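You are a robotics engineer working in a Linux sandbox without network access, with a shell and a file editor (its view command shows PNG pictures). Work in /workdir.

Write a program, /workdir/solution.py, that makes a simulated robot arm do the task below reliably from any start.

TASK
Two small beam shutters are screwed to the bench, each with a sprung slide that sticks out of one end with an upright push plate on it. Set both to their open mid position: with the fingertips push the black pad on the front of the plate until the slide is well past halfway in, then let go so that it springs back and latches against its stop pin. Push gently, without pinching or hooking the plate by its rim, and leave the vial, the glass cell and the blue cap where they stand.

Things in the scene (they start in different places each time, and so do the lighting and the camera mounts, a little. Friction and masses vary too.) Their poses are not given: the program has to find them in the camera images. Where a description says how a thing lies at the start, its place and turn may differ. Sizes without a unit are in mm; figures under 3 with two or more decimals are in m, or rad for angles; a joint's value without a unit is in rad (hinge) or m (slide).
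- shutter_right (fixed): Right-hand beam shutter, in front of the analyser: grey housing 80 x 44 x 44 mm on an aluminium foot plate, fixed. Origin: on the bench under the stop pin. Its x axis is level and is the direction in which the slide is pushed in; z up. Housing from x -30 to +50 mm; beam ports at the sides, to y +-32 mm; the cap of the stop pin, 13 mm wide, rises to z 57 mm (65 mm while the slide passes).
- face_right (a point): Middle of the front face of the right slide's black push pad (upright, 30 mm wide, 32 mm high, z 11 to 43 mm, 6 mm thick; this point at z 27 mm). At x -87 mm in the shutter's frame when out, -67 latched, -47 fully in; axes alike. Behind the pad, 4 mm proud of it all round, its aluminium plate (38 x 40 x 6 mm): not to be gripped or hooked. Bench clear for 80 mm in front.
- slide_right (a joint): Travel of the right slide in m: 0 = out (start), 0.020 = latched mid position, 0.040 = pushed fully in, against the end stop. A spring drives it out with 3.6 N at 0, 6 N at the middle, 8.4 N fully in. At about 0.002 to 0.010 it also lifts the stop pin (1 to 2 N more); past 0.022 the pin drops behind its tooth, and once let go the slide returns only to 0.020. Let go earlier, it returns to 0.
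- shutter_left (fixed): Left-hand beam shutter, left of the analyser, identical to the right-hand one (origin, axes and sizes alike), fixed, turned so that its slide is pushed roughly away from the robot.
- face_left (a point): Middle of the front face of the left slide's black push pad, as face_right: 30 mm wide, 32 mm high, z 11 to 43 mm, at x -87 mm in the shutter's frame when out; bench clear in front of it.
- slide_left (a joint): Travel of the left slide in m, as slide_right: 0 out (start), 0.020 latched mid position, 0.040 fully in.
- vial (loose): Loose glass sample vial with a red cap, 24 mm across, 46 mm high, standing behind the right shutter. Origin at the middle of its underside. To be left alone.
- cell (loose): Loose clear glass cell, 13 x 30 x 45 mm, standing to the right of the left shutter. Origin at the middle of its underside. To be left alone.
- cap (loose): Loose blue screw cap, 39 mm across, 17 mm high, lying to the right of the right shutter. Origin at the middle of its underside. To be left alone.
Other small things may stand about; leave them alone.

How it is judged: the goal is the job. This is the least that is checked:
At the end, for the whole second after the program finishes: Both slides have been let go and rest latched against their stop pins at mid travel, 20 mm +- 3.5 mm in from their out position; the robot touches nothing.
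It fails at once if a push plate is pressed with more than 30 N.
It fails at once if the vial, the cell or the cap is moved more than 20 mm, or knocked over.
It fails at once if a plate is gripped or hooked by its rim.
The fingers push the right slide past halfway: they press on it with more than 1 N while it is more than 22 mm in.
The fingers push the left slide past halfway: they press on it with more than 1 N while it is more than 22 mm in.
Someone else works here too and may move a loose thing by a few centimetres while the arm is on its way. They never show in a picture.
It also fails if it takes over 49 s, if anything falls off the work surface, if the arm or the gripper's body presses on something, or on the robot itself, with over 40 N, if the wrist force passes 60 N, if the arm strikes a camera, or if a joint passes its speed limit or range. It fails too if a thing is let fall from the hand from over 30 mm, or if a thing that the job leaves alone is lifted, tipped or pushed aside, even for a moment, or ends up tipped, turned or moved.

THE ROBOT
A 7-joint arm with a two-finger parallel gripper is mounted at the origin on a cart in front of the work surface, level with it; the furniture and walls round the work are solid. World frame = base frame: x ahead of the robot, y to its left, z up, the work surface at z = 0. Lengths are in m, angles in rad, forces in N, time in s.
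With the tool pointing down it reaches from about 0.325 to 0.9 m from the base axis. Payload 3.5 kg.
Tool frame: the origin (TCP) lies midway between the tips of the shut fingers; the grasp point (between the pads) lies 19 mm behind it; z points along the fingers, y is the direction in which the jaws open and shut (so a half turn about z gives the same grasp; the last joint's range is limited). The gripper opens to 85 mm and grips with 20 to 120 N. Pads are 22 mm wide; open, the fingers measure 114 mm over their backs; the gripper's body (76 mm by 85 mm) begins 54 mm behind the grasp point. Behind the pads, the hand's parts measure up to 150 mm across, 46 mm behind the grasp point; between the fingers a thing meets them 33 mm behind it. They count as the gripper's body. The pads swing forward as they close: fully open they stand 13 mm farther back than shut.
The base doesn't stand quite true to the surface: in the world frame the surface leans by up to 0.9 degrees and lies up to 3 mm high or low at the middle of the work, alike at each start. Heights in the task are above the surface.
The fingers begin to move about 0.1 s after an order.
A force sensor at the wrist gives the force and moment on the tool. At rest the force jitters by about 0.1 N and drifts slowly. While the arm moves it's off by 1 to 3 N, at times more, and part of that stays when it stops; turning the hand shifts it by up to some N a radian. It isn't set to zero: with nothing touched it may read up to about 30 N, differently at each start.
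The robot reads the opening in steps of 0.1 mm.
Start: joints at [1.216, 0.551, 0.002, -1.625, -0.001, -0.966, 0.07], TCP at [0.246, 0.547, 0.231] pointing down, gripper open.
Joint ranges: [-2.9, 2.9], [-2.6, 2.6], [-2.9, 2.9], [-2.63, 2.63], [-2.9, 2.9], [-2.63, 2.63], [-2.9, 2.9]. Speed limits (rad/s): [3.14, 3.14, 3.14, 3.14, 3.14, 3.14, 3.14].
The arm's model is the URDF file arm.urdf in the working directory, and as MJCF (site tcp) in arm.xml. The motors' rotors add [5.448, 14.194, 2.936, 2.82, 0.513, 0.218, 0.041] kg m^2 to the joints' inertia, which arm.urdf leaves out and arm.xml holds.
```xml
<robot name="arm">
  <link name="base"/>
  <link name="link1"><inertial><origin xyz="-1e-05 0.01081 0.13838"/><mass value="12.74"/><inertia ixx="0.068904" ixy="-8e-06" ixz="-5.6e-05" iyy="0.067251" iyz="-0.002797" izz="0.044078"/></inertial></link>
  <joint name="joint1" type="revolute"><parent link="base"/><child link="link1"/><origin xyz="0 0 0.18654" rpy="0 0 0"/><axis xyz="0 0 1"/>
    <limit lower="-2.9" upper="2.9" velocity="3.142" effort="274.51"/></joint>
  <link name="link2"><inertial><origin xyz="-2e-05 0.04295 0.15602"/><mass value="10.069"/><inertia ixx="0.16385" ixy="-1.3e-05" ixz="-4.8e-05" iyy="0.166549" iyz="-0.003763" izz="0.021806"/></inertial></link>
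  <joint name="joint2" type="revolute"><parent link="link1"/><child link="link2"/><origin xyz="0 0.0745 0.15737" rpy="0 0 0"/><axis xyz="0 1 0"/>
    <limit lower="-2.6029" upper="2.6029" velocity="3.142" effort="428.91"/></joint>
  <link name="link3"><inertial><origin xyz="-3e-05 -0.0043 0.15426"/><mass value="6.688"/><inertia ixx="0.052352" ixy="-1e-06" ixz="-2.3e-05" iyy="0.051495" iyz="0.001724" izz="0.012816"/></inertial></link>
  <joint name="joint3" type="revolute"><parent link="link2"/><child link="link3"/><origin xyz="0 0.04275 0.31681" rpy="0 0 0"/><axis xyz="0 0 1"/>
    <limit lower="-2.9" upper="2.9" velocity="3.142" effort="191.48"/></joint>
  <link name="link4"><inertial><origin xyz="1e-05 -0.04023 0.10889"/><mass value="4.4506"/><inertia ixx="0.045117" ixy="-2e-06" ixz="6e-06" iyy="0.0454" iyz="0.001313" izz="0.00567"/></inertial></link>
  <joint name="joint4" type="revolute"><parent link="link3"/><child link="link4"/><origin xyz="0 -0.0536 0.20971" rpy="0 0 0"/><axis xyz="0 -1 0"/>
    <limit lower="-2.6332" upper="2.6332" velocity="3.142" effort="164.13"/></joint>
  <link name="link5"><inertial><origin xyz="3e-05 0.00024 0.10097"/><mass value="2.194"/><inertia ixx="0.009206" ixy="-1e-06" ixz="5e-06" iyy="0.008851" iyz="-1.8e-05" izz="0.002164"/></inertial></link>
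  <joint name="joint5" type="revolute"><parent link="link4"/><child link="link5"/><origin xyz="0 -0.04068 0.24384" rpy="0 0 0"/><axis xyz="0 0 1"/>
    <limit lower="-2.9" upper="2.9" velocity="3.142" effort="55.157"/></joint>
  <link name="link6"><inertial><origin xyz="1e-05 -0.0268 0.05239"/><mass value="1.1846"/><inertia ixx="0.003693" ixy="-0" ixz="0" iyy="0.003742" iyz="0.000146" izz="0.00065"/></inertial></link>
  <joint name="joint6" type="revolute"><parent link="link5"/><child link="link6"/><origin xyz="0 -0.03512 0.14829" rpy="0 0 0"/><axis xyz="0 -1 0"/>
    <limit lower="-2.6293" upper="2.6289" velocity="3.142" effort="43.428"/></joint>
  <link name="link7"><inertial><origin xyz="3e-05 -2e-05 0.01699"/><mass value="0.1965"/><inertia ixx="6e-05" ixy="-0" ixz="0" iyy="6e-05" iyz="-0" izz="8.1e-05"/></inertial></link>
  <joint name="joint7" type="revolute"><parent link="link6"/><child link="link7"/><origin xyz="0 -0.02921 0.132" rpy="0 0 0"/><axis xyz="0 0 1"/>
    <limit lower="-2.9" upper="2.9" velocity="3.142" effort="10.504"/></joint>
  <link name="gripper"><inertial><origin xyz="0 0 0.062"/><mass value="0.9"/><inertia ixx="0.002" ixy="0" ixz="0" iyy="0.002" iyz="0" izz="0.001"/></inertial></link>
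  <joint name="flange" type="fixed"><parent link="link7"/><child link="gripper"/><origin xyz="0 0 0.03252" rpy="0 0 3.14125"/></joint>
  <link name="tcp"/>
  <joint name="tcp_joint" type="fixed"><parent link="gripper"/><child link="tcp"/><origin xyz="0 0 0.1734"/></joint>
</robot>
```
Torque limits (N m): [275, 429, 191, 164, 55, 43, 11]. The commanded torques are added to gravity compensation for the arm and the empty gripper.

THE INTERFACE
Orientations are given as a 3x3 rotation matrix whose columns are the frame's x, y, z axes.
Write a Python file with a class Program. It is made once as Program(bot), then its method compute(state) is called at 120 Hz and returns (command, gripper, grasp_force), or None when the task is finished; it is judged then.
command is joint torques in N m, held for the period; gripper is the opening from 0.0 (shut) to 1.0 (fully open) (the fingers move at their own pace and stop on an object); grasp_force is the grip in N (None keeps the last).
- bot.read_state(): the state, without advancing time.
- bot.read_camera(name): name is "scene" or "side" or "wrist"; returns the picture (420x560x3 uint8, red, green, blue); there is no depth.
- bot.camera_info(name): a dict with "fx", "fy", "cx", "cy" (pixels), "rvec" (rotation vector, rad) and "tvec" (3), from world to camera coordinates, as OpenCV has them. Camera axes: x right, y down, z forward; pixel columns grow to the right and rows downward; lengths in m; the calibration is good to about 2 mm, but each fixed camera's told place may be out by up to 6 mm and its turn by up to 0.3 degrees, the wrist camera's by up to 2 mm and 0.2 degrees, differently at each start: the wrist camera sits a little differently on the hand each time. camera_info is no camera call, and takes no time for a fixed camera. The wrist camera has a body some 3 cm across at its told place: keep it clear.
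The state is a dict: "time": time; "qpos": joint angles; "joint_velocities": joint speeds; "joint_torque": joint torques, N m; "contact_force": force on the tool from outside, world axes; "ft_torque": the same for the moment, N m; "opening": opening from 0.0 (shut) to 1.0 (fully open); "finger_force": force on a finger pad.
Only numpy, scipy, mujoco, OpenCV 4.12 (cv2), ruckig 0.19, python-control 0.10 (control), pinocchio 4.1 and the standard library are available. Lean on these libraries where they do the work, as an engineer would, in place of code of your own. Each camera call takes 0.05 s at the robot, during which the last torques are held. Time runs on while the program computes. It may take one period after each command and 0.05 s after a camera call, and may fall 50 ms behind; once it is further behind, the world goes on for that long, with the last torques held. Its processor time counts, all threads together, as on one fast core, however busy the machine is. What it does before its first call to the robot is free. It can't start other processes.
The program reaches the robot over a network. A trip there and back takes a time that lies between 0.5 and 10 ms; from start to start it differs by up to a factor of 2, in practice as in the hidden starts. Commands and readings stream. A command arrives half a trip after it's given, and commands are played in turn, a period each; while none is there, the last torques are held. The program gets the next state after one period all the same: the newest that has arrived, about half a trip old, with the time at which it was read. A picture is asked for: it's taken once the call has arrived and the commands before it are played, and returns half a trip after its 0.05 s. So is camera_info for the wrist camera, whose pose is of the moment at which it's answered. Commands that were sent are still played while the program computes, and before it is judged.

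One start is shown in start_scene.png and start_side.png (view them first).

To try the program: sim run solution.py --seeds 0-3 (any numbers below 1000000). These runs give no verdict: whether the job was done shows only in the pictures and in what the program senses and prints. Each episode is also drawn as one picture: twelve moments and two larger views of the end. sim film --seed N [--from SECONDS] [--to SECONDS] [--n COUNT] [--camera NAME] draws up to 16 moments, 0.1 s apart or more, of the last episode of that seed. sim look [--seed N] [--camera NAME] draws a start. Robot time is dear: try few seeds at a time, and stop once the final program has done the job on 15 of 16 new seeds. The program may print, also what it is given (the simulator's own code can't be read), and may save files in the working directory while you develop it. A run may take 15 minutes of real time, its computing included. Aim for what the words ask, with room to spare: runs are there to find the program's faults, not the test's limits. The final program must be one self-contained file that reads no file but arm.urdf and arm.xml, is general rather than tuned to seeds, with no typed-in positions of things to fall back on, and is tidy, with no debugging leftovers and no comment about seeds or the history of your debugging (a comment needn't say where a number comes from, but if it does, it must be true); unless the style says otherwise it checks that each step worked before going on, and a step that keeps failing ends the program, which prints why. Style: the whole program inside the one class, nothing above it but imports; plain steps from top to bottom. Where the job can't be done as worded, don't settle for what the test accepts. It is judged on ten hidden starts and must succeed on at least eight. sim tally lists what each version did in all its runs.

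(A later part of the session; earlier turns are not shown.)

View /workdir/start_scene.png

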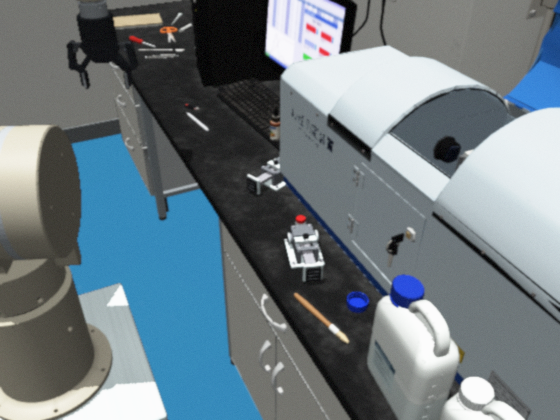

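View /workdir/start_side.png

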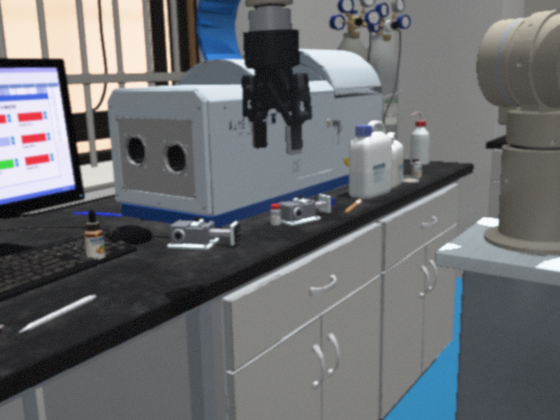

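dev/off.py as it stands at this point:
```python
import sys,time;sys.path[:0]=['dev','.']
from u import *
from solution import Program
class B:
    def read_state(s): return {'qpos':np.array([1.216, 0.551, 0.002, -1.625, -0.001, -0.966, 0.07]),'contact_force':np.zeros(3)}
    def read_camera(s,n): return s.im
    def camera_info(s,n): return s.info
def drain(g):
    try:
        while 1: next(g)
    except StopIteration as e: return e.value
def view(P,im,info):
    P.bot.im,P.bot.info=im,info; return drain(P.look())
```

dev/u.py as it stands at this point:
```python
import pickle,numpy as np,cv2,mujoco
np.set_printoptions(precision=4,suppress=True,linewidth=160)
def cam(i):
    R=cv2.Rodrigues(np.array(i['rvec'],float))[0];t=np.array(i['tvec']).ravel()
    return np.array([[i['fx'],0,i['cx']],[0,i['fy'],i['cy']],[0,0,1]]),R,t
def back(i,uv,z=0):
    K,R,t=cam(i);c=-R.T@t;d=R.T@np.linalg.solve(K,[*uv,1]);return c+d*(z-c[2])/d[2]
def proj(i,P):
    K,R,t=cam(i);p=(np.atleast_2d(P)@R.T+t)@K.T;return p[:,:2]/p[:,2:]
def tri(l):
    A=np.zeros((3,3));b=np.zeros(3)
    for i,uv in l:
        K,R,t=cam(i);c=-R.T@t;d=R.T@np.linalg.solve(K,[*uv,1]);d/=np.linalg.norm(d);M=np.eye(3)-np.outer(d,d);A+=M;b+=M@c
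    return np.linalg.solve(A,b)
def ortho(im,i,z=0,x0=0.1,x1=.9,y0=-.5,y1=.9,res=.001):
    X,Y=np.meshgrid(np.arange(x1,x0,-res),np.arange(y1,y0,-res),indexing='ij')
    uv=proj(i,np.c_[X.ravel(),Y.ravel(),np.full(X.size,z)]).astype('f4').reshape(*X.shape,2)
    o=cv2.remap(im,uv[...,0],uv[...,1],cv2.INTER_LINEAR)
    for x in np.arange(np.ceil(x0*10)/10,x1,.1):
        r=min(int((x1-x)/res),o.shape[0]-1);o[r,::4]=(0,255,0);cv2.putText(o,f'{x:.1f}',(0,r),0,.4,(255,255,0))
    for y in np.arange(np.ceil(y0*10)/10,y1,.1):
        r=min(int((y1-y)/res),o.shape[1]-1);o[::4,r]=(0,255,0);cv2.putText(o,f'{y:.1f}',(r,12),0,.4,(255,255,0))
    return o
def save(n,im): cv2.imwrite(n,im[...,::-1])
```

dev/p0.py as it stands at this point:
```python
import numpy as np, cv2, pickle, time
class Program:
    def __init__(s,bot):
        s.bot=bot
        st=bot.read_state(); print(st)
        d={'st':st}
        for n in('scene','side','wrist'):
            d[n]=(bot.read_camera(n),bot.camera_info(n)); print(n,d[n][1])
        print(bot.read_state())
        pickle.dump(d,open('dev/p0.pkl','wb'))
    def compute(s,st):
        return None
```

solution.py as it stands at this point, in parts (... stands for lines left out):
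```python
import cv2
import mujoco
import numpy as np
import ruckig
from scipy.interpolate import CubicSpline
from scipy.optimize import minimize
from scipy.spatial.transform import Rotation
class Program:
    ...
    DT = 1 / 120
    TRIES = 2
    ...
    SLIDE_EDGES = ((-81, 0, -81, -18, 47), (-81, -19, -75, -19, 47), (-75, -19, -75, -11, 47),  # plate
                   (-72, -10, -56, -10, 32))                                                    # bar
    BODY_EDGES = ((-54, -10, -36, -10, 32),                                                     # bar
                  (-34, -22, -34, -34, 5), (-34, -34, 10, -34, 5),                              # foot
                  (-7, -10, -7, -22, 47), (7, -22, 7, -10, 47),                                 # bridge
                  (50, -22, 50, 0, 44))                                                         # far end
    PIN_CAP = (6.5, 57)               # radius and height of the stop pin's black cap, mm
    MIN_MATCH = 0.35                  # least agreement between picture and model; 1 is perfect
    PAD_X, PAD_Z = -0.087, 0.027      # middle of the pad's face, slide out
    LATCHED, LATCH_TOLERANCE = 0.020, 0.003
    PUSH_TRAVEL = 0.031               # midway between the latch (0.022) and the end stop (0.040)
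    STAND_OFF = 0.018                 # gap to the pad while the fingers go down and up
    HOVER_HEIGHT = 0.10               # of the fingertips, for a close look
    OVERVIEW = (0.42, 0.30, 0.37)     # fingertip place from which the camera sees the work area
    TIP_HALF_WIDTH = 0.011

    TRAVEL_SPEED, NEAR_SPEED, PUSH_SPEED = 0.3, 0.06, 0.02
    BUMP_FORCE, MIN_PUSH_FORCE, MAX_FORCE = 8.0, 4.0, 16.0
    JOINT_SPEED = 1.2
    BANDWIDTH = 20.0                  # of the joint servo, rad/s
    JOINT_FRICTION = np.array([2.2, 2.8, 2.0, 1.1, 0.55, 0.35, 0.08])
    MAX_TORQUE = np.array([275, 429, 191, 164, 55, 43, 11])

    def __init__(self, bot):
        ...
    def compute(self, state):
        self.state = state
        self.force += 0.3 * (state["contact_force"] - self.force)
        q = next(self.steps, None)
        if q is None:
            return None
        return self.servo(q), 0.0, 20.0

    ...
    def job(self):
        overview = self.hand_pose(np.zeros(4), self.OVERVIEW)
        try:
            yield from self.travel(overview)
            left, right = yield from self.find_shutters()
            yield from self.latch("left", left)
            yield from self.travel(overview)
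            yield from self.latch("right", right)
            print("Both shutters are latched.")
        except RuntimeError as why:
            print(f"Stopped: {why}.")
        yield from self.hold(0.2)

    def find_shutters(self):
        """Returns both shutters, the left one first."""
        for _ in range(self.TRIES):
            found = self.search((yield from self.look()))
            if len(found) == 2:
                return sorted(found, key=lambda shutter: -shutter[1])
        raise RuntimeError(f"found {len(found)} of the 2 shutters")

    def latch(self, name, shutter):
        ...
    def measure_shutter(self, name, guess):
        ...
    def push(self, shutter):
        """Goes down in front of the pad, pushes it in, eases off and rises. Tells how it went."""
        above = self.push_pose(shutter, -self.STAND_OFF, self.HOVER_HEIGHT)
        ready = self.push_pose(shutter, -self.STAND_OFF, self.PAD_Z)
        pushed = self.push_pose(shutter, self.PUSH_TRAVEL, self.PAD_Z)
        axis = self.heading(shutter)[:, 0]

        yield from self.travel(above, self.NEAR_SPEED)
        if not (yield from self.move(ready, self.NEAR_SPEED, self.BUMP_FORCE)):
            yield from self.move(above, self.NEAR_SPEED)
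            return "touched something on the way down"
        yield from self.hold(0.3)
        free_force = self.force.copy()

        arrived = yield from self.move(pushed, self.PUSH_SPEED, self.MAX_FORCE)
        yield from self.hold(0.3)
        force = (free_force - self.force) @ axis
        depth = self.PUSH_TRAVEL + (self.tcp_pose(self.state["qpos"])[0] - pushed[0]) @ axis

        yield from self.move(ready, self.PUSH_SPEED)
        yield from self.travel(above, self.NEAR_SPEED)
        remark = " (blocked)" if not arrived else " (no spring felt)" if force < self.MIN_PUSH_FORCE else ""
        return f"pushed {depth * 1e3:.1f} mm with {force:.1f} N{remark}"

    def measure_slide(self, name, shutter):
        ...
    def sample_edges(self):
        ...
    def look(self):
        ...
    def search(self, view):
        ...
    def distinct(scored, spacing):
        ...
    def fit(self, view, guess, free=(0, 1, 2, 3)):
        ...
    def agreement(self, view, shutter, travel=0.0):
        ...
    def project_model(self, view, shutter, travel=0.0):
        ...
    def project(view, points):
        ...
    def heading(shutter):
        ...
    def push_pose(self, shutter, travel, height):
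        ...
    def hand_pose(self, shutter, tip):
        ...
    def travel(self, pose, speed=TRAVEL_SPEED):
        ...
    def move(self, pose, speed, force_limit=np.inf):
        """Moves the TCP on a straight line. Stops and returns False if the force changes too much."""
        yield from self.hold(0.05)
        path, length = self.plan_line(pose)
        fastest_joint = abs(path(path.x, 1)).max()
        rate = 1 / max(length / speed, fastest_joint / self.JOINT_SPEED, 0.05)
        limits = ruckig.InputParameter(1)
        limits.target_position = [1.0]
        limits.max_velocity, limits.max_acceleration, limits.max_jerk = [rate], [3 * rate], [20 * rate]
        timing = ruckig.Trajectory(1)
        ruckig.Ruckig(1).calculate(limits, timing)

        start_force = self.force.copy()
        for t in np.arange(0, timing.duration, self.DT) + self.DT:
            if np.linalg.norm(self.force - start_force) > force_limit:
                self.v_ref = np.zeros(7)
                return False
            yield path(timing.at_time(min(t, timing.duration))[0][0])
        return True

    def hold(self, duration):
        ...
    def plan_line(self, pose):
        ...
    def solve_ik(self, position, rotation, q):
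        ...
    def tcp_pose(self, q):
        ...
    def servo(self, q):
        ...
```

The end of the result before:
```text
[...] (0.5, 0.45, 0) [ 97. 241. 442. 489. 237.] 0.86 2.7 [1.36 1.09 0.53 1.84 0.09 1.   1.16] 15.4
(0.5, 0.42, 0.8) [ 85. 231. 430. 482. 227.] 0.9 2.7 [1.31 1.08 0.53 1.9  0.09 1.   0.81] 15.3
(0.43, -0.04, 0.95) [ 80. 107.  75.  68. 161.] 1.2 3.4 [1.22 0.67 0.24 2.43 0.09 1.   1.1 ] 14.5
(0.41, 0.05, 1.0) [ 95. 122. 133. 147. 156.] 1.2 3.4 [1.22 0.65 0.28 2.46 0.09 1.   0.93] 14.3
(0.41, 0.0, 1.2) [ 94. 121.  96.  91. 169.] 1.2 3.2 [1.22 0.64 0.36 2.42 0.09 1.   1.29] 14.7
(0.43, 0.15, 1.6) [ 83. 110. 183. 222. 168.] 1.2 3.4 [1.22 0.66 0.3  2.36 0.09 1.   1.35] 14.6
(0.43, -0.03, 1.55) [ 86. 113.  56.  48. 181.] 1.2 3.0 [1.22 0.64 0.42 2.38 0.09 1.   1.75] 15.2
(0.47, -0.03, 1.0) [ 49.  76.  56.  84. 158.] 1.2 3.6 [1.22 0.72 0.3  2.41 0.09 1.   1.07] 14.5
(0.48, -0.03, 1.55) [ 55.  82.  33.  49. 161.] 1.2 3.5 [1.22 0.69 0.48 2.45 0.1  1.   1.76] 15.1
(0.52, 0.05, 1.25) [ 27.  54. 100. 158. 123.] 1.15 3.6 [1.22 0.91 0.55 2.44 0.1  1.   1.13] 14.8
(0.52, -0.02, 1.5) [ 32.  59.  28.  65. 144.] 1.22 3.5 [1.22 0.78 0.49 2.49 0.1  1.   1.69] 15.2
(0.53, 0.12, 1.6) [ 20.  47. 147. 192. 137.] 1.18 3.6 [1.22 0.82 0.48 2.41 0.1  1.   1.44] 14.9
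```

```bash
cd /workdir; cat solution.py dev/wrap.txt > dev/t.py; sim run dev/t.py --seeds 0-1
```

```text
seed 0: ran (32.22 s, 0.27 s of it while the program computed)
  peaks (forces smoothed over 0.04 s; joint_speed as a share of its limit): {'wrist_N': 8.94, 'joint_speed': 0.38}
  printed:
    found [([0.4942, 0.4477, 0.0, 0.5266], 0.81), ([0.4715, 0.1502, 0.0, 1.234], 0.78)]
    close match 0.75
    t=4.2 left [0.4948, 0.4459, -0.0006, 0.5229]
    left: pushed 30.7 mm with 7.4 N; the slide rests at 19.8 mm.
    close match 0.73
    t=19.4 right [0.4726, 0.1462, -0.0031, 1.2404]
    right: pushed 31.1 mm with 7.3 N; the slide rests at 19.5 mm.
    Both shutters are latched.
    tag 746037
seed 1: ran (33.27 s, 0.38 s of it while the program computed)
  peaks (forces smoothed over 0.04 s; joint_speed as a share of its limit): {'wrist_N': 9.66, 'joint_speed': 0.38}
  printed:
    found [([0.5503, 0.1591, 0.0, 1.2875], 0.71), ([0.6121, 0.3144, 0.0, 0.4753], 0.54)]
    close match 0.52
    t=4.6 left [0.6121, 0.3121, -0.0015, 0.4672]
    left: pushed 30.7 mm with 6.8 N; the slide rests at 19.5 mm.
    close match 0.63
    t=20.5 right [0.5509, 0.1543, -0.0037, 1.2827]
    right: pushed 31.2 mm with 7.4 N; the slide rests at 19.5 mm.
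    Both shutters are latched.
    tag 746030
seed 0 drawn, picture: /workdir/pics/film_7_0.png
seed 1 drawn, picture: /workdir/pics/film_7_1.png
2 run
```

```bash
cd /workdir; cat > dev/plot.py <<'E'
import sys;sys.path.insert(0,'dev')
from off import *
import matplotlib;matplotlib.use('Agg');import matplotlib.pyplot as plt
P=Program(B());tags=sys.argv[1:];fig,ax=plt.subplots(4,len(tags),figsize=(9*len(tags),12),squeeze=False);ims=[]
for c,tag in enumerate(tags):
    pics,log,notes=pickle.load(open(f'dev/out_{tag}.pkl','rb'));log=log[:-1]
    t=np.array([l[0]['time'] for l in log]);F=np.array([l[0]['contact_force'] for l in log]);F-=F[0]
    p=np.array([P.tcp_pose(l[0]['qpos'])[0] for l in log]);r=np.array([P.tcp_pose(l[1]-l[2]/80)[0] for l in log])
    ax[0,c].plot(t,F);ax[1,c].plot(t,(p-r)*1e3);ax[2,c].plot(t,[l[3] for l in log]);ax[3,c].plot(t,p)
    for a in ax[:,c]:a.grid()
    row=[]
    for k,sh in notes:
        for j,tr in((k,0),(k+1,.02)):
            im=pics[j][1].copy();v=view(P,*pics[j][1:3])
            for q in P.project_model(v,sh,tr)[0]: cv2.circle(im,tuple(np.rint(q).astype(int).tolist()),0,(255,0,0),-1)
            row.append(im[:330,50:510]);print(tag,j,P.agreement(v,sh,tr)[P.on_slide].mean().round(2))
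    ims.append(np.hstack(row))
plt.tight_layout();plt.savefig('/tmp/a.png');save('/tmp/b.png',np.vstack(ims))
E
python dev/plot.py 746037 746030
```

View /tmp/a.png

View /tmp/b.png

View /workdir/pics/film_7_1.png

```text
746037 1 0.87
746037 2 0.85
746037 3 0.85
746037 4 0.82
746030 1 0.77
746030 2 0.65
746030 3 0.82
746030 4 0.73
```

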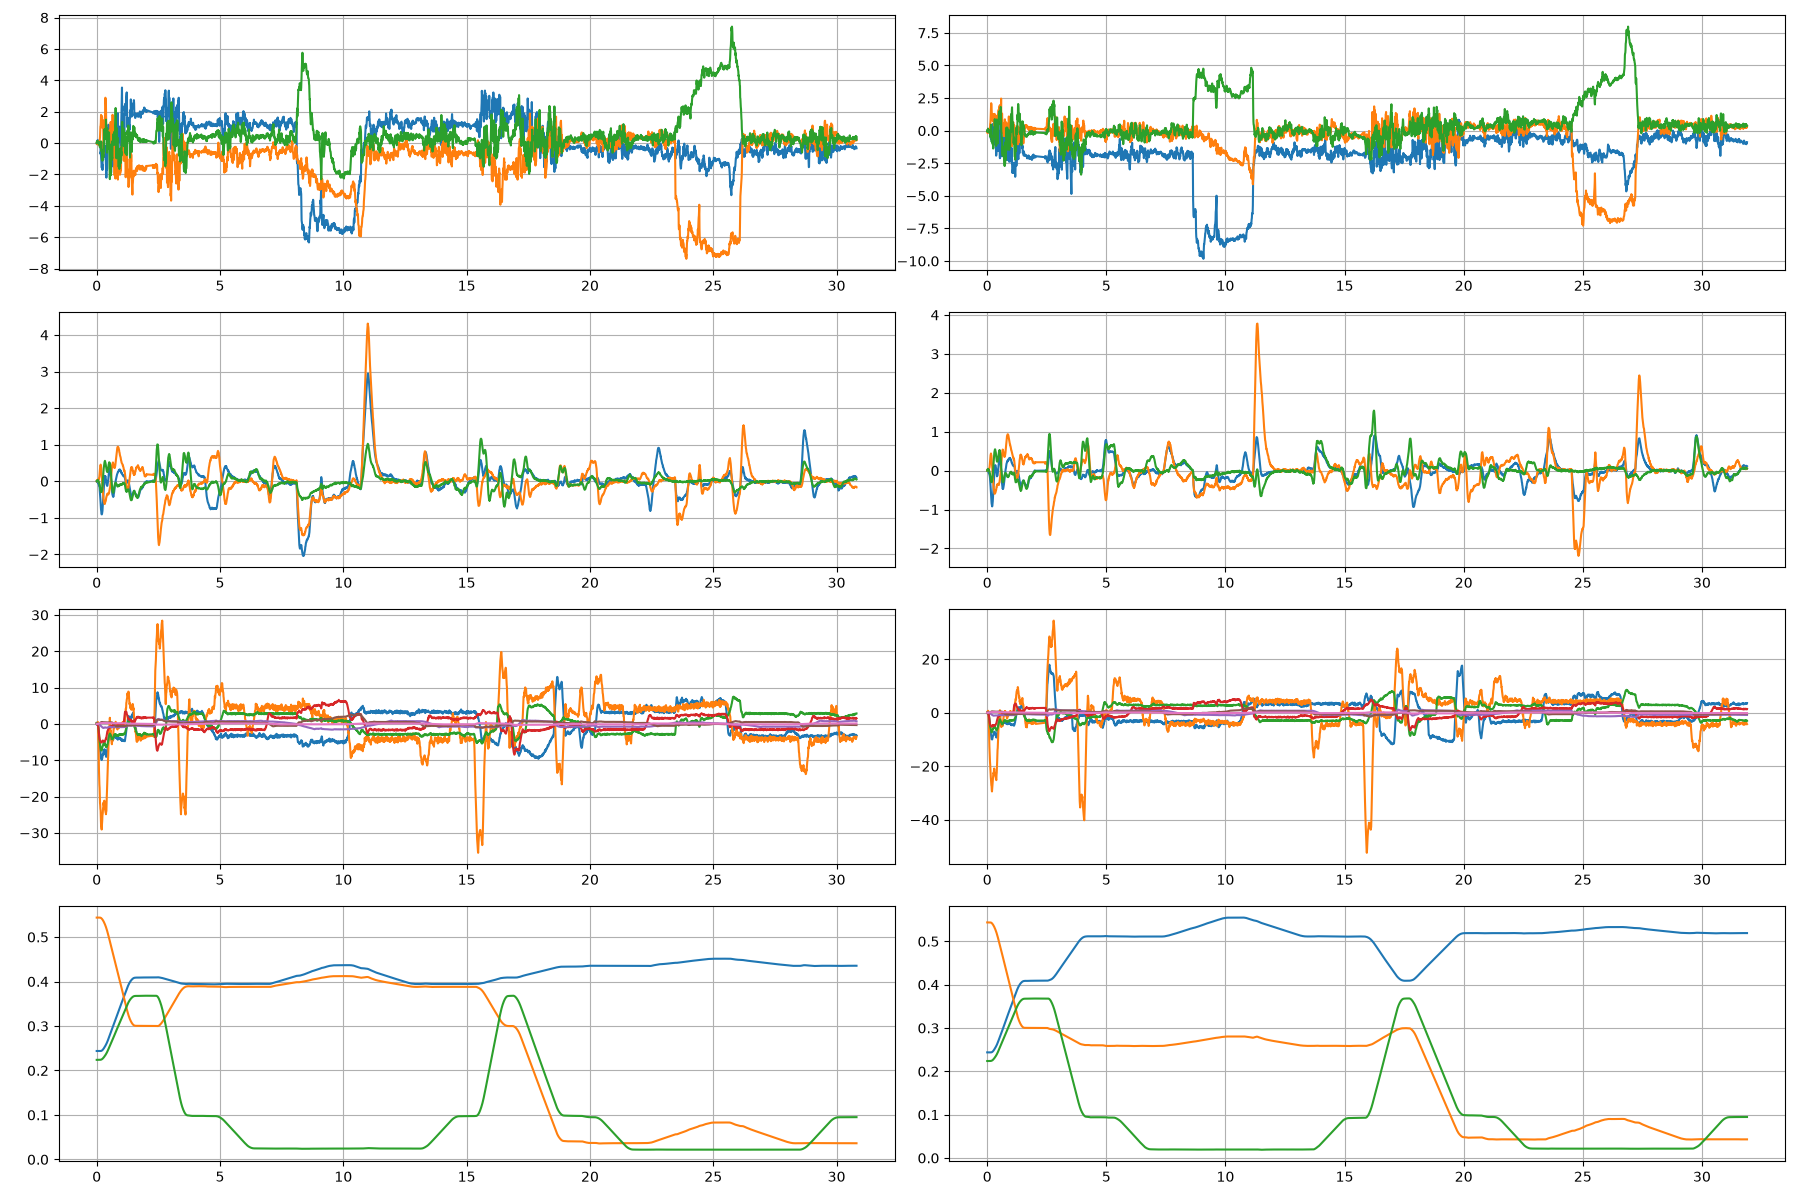

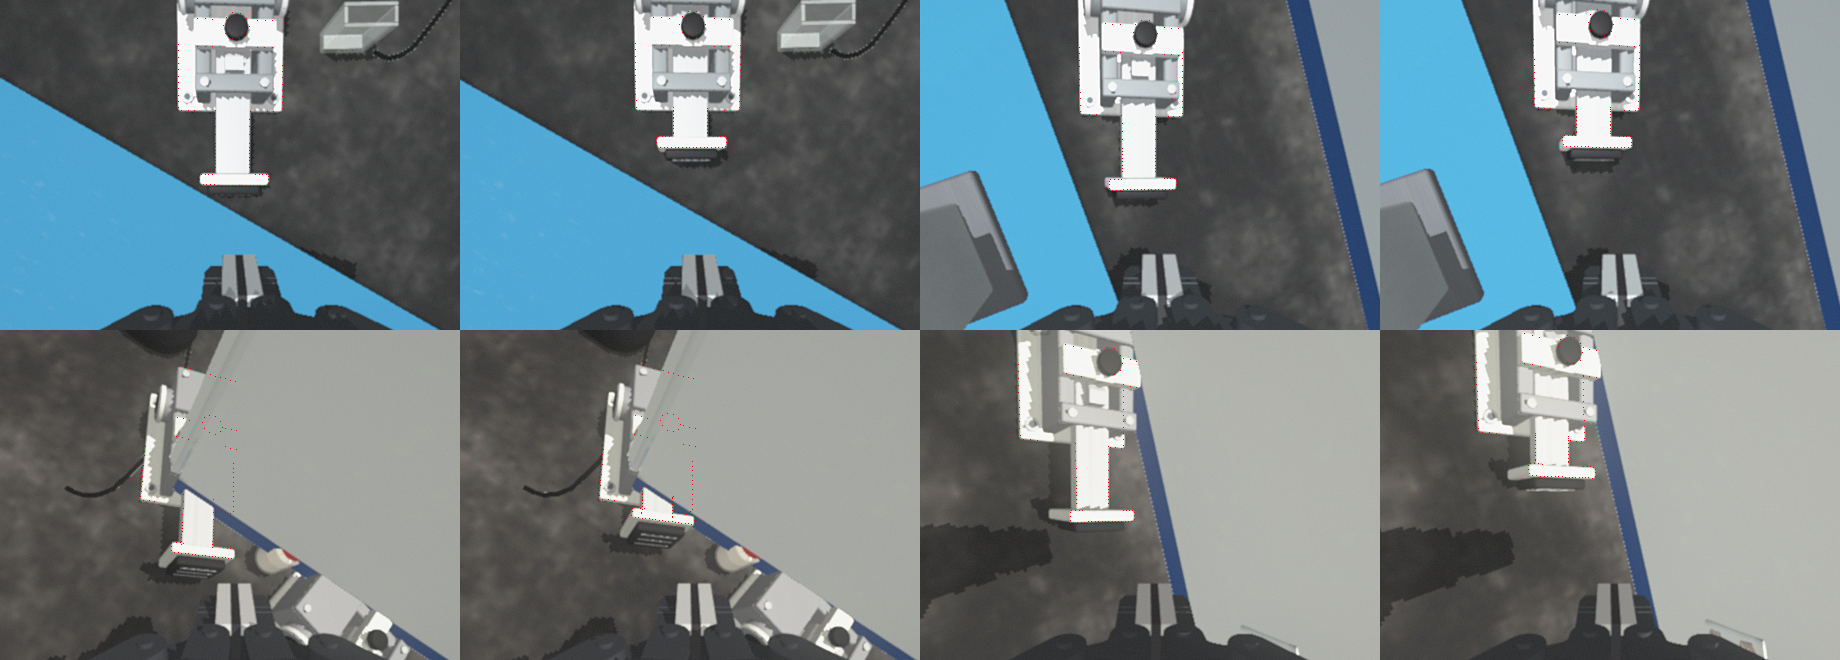

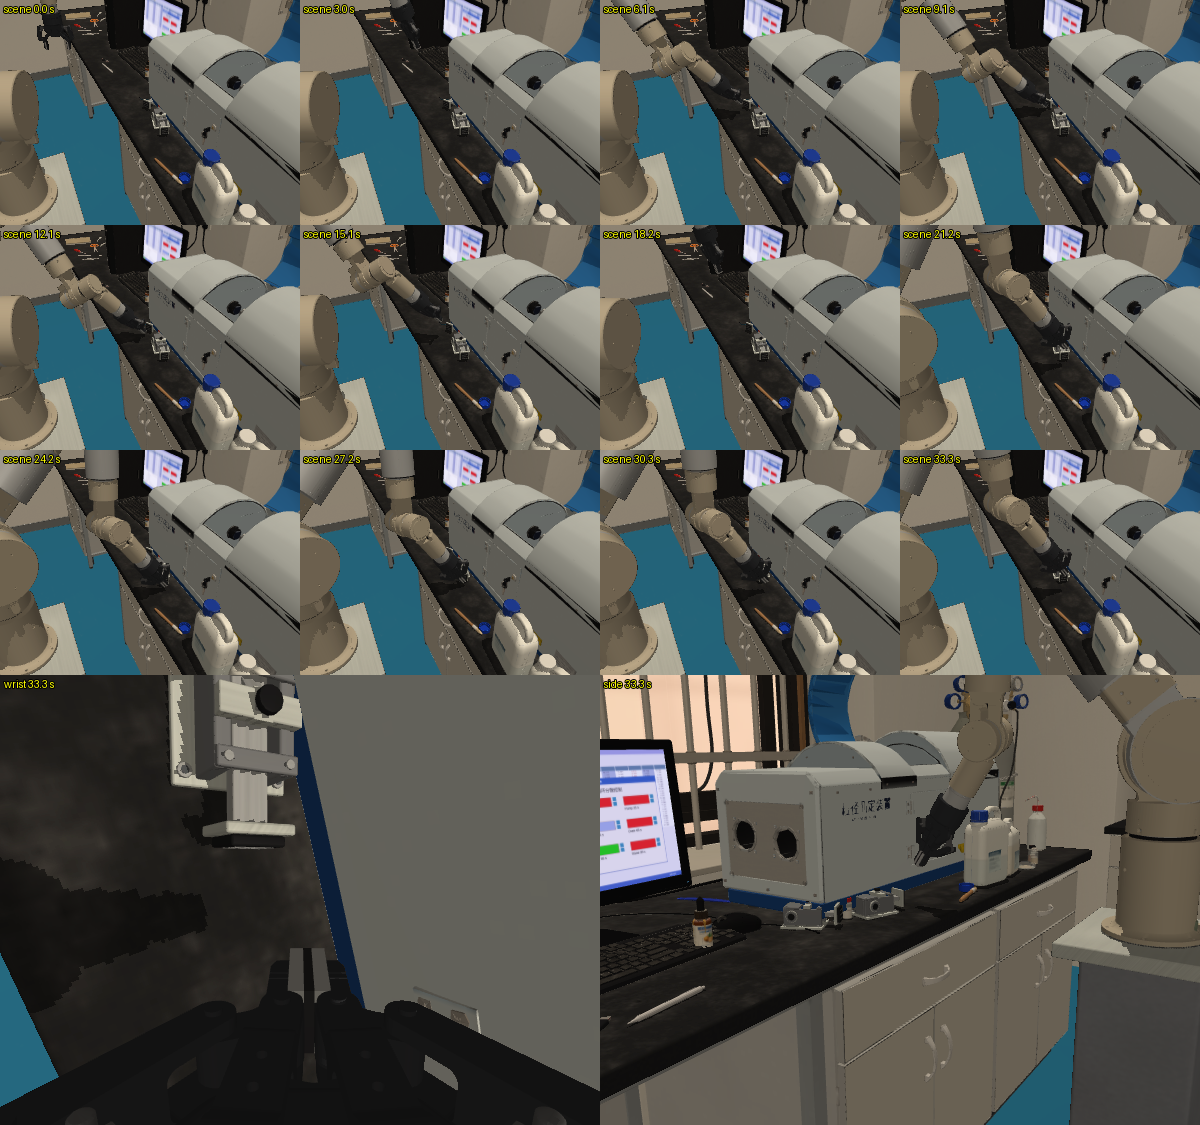

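```bash
cd /workdir; python - <<'E'
s=open('solution.py').read()
def rep(a,b):
    global s
    assert s.count(a)==1,a
    s=s.replace(a,b)
rep("""                self.v_ref = np.zeros(7)
                return False""","""                self.q_ref = np.array(self.state["qpos"])  # give way at once
                self.v_ref, self.error_sum = np.zeros((2, 7))
                return False""")
rep("TRAVEL_SPEED, NEAR_SPEED, PUSH_SPEED = 0.3, 0.06, 0.02","TRAVEL_SPEED, NEAR_SPEED, PUSH_SPEED, RELEASE_SPEED = 0.3, 0.08, 0.022, 0.04")
rep("yield from self.move(ready, self.PUSH_SPEED)","yield from self.move(ready, self.RELEASE_SPEED)")
rep("""            yield from self.travel(overview)
            left, right""","""            yield from self.travel(overview)
            yield from self.await_shut_fingers()
            left, right""")
rep('''    def find_shutters(self):''','''    def await_shut_fingers(self):
        for _ in range(20):
            if self.state["opening"] < 0.05:
                return
            yield from self.hold(0.1)
        raise RuntimeError("the fingers do not shut")

    def find_shutters(self):''')
rep("return self.servo(q), 0.0, 20.0","return self.servo(q), 0.0, 20.0  # the fingers stay shut, with the lightest grip")
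open('solution.py','w').write(s)
E
sim run solution.py --seeds 100-103
```

```text
seed 100: ran (27.87 s, 0.18 s of it while the program computed)
  peaks (forces smoothed over 0.04 s; joint_speed as a share of its limit): {'wrist_N': 9.85, 'joint_speed': 0.37}
  printed:
    left: pushed 30.6 mm with 6.9 N; the slide rests at 19.8 mm.
    right: pushed 31.1 mm with 7.3 N; the slide rests at 19.8 mm.
    Both shutters are latched.
seed 101: ran (4.83 s, 0.73 s of it while the program computed)
  peaks (forces smoothed over 0.04 s; joint_speed as a share of its limit): {'wrist_N': 1.22, 'joint_speed': 0.22}
  printed:
    Stopped: found 1 of the 2 shutters.
seed 102: ran (28.12 s, 0.23 s of it while the program computed)
  peaks (forces smoothed over 0.04 s; joint_speed as a share of its limit): {'wrist_N': 9.97, 'joint_speed': 0.37}
  printed:
    left: pushed 30.7 mm with 7.2 N; the slide rests at 19.8 mm.
    right: pushed 31.1 mm with 7.0 N; the slide rests at 19.5 mm.
    Both shutters are latched.
seed 103: ran (27.96 s, 0.33 s of it while the program computed)
  peaks (forces smoothed over 0.04 s; joint_speed as a share of its limit): {'wrist_N': 9.17, 'joint_speed': 0.38}
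  printed:
    left: pushed 30.9 mm with 7.2 N; the slide rests at 20.0 mm.
    right: pushed 31.1 mm with 7.1 N; the slide rests at 20.0 mm.
    Both shutters are latched.
seed 100 drawn, picture: /workdir/pics/film_11_100.png
seed 101 drawn, picture: /workdir/pics/film_11_101.png
seed 102 drawn, picture: /workdir/pics/film_11_102.png
seed 103 drawn, picture: /workdir/pics/film_11_103.png
4 run
```

View /workdir/pics/film_11_101.png

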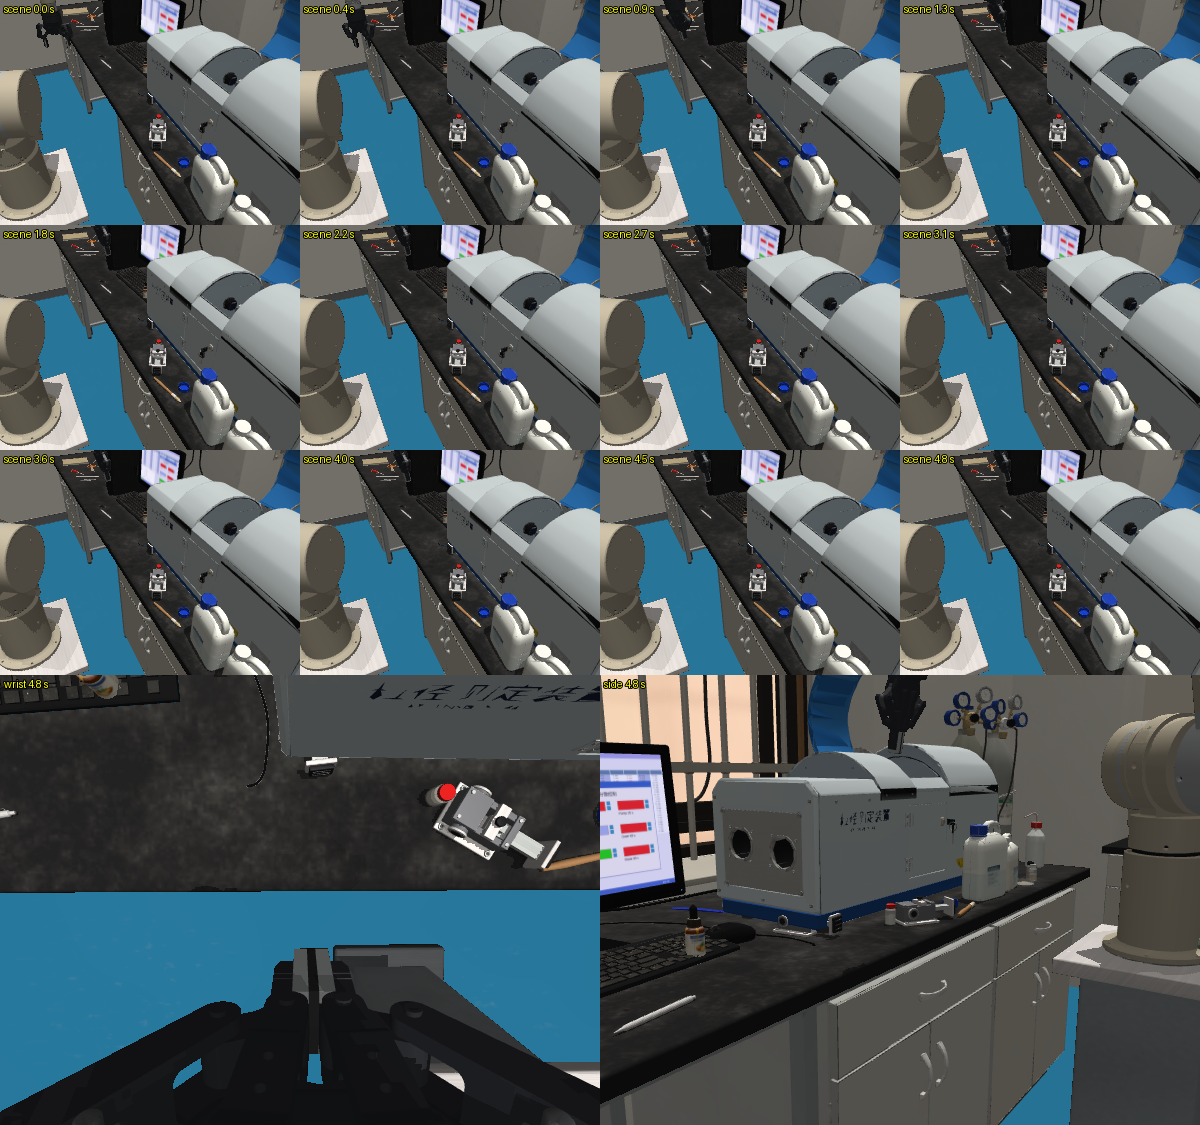

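```bash
cd /workdir; mkdir -p dev/looks; for s in $(seq 200 299); do f=$(sim look --seed $s --camera scene | awk '{print $2}'); mv $f dev/looks/$s.png; done; python - <<'E'
import sys;sys.path.insert(0,'dev')
from u import *
d=pickle.load(open('dev/p0.pkl','rb'));ref,info=d['scene']
sift=cv2.SIFT_create(contrastThreshold=.02);g=lambda i:cv2.resize(cv2.cvtColor(i,cv2.COLOR_RGB2GRAY),None,fx=2,fy=2)
k0,d0=sift.detectAndCompute(g(ref),None);out=[]
for n in range(200,300):
    im=cv2.imread(f'dev/looks/{n}.png')[...,::-1].copy();k1,d1=sift.detectAndCompute(g(im),None)
    m=[a for a,b in cv2.BFMatcher().knnMatch(d1,d0,2) if a.distance<.75*b.distance]
    H,_=cv2.findHomography(np.float32([k1[a.queryIdx].pt for a in m])/2,np.float32([k0[a.trainIdx].pt for a in m])/2,cv2.RANSAC,2)
    o=cv2.resize(cv2.warpPerspective(im,H,(560,420))[135:285,190:340],None,fx=1.25,fy=1.25);cv2.putText(o,str(n),(2,180),0,.5,(255,255,0));out.append(o)
save('/tmp/a.png',np.vstack([np.hstack(out[i:i+10]) for i in range(0,100,10)]))
E
```

View /tmp/a.png

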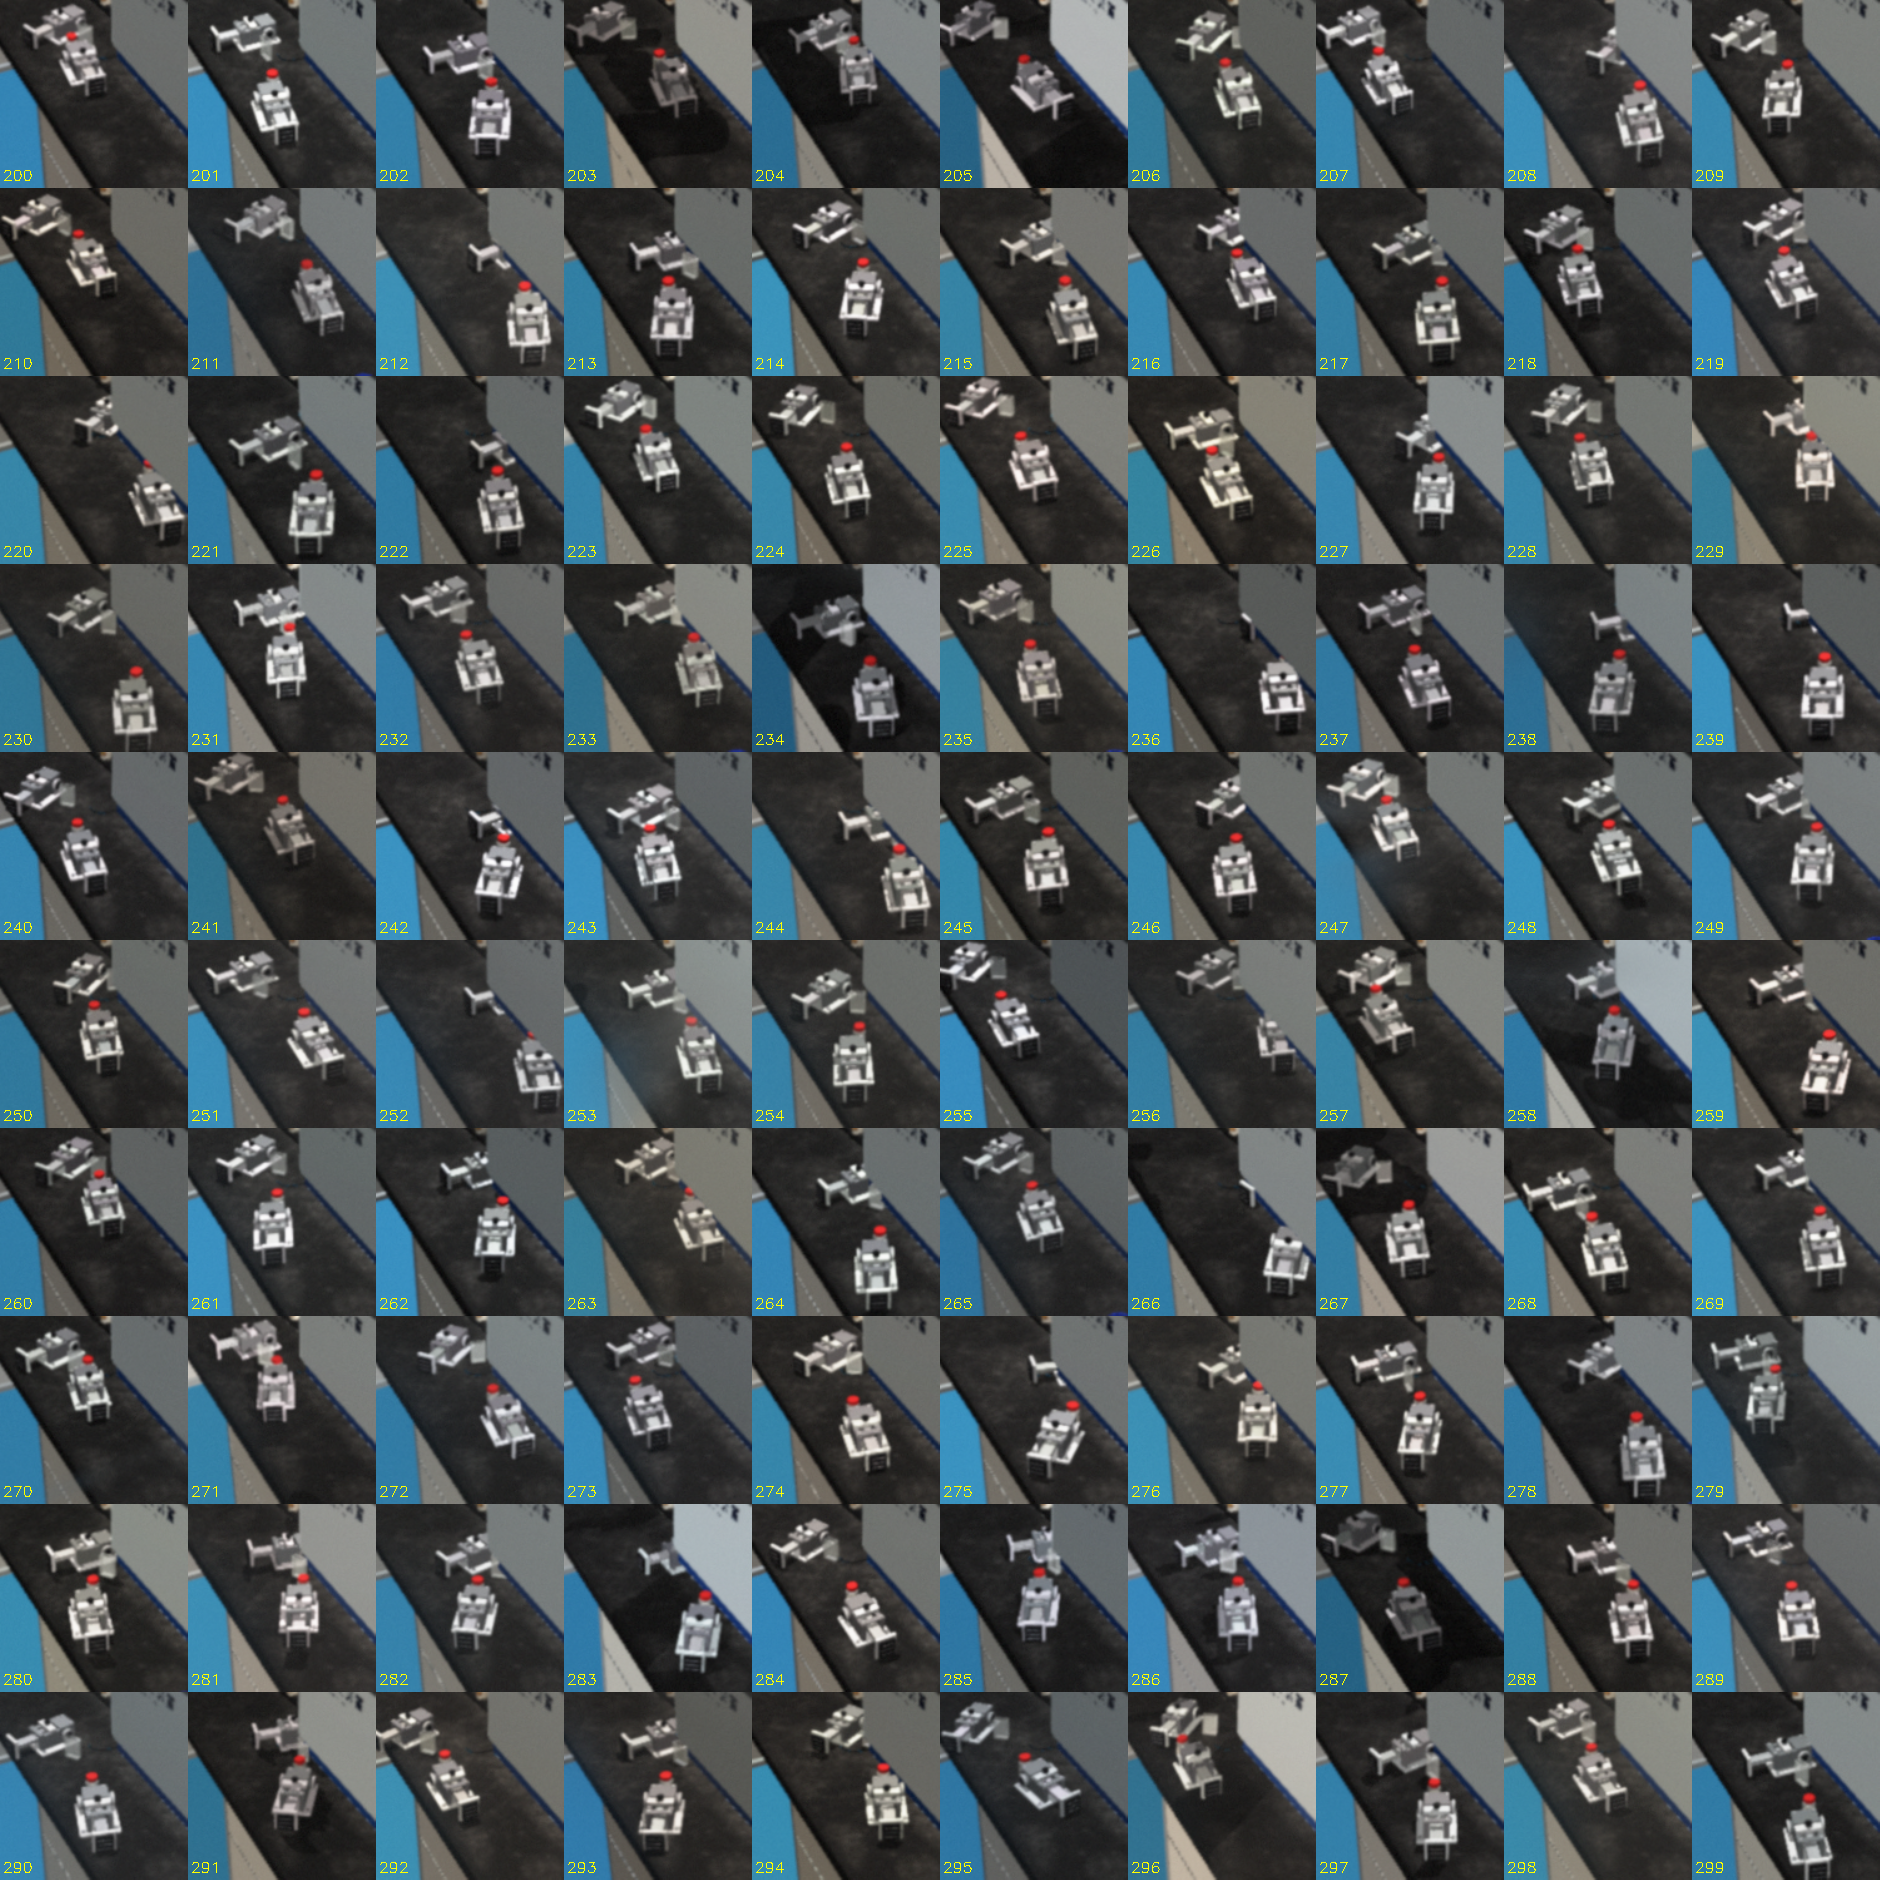

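```bash
cd /workdir; cat solution.py dev/wrap.txt > dev/t.py; sim run dev/t.py --seeds 239,275,256,287,296
```

```text
seed 239: ran (28.36 s, 0.34 s of it while the program computed)
  peaks (forces smoothed over 0.04 s; joint_speed as a share of its limit): {'wrist_N': 8.77, 'joint_speed': 0.38}
  printed:
    found [([0.5022, 0.0983, 0.0, 1.0725], 0.74), ([0.6232, 0.3223, 0.0, -0.226], 0.53)]
    close match 0.56
    t=4.4 left [0.6228, 0.3227, 0.0001, -0.2217]
    left: pushed 31.0 mm with 6.9 N; the slide rests at 19.5 mm.
    close match 0.71
    t=17.7 right [0.5016, 0.0947, -0.0032, 1.073]
    right: pushed 31.1 mm with 6.9 N; the slide rests at 19.8 mm.
    Both shutters are latched.
    tag 746045
seed 275: ran (27.85 s, 0.3 s of it while the program computed)
  peaks (forces smoothed over 0.04 s; joint_speed as a share of its limit): {'wrist_N': 8.99, 'joint_speed': 0.38}
  printed:
    found [([0.4906, 0.1339, 0.0, 0.7971], 0.7), ([0.6193, 0.3262, 0.0, -0.2214], 0.56)]
    close match 0.54
    t=4.4 left [0.6193, 0.3266, -0.0, -0.2097]
    left: pushed 31.0 mm with 7.0 N; the slide rests at 19.5 mm.
    close match 0.70
    t=17.2 right [0.4894, 0.1315, -0.0025, 0.8038]
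    right: pushed 31.0 mm with 6.9 N; the slide rests at 19.8 mm.
    Both shutters are latched.
    tag 746020
seed 256: ran (28.28 s, 0.29 s of it while the program computed)
  peaks (forces smoothed over 0.04 s; joint_speed as a share of its limit): {'wrist_N': 9.24, 'joint_speed': 0.36}
  printed:
    found [([0.5676, 0.4381, 0.0, 0.3654], 0.76), ([0.5771, 0.1721, 0.0, 1.1954], 0.51)]
    close match 0.63
    t=4.3 left [0.5674, 0.4384, -0.001, 0.3645]
    left: pushed 30.8 mm with 7.0 N; the slide rests at 19.8 mm.
    close match 0.50
    t=17.7 right [0.5787, 0.1701, -0.0015, 1.1821]
    right: pushed 31.0 mm with 7.0 N; the slide rests at 19.5 mm.
    Both shutters are latched.
    tag 746104
seed 287: ran (28.48 s, 0.29 s of it while the program computed)
  peaks (forces smoothed over 0.04 s; joint_speed as a share of its limit): {'wrist_N': 9.31, 'joint_speed': 0.38}
  printed:
    found [([0.485, 0.489, 0.0, 0.4731], 0.78), ([0.4732, 0.1772, 0.0, 1.4876], 0.78)]
    close match 0.72
    t=4.3 left [0.4846, 0.4873, -0.0008, 0.4679]
    left: pushed 30.6 mm with 6.6 N; the slide rests at 19.8 mm.
    close match 0.67
    t=17.8 right [0.4734, 0.1715, -0.0035, 1.4917]
    right: pushed 31.1 mm with 7.3 N; the slide rests at 19.8 mm.
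    Both shutters are latched.
    tag 746027
seed 296: ran (28.06 s, 0.31 s of it while the program computed)
  peaks (forces smoothed over 0.04 s; joint_speed as a share of its limit): {'wrist_N': 9.51, 'joint_speed': 0.37}
  printed:
    found [([0.4791, 0.2967, 0.0, 1.4833], 0.81), ([0.5077, 0.476, 0.0, 0.7154], 0.79)]
    close match 0.74
    t=4.3 left [0.508, 0.4763, 0.0002, 0.7166]
    left: pushed 30.6 mm with 7.4 N; the slide rests at 19.5 mm.
    close match 0.68
    t=17.4 right [0.4801, 0.296, -0.0005, 1.479]
    right: pushed 31.0 mm with 7.2 N; the slide rests at 19.8 mm.
    Both shutters are latched.
    tag 746008
seed 239 drawn, picture: /workdir/pics/film_16_239.png
seed 256 drawn, picture: /workdir/pics/film_16_256.png
seed 275 drawn, picture: /workdir/pics/film_16_275.png
seed 287 drawn, picture: /workdir/pics/film_16_287.png
seed 296 drawn, picture: /workdir/pics/film_16_296.png
5 run
```

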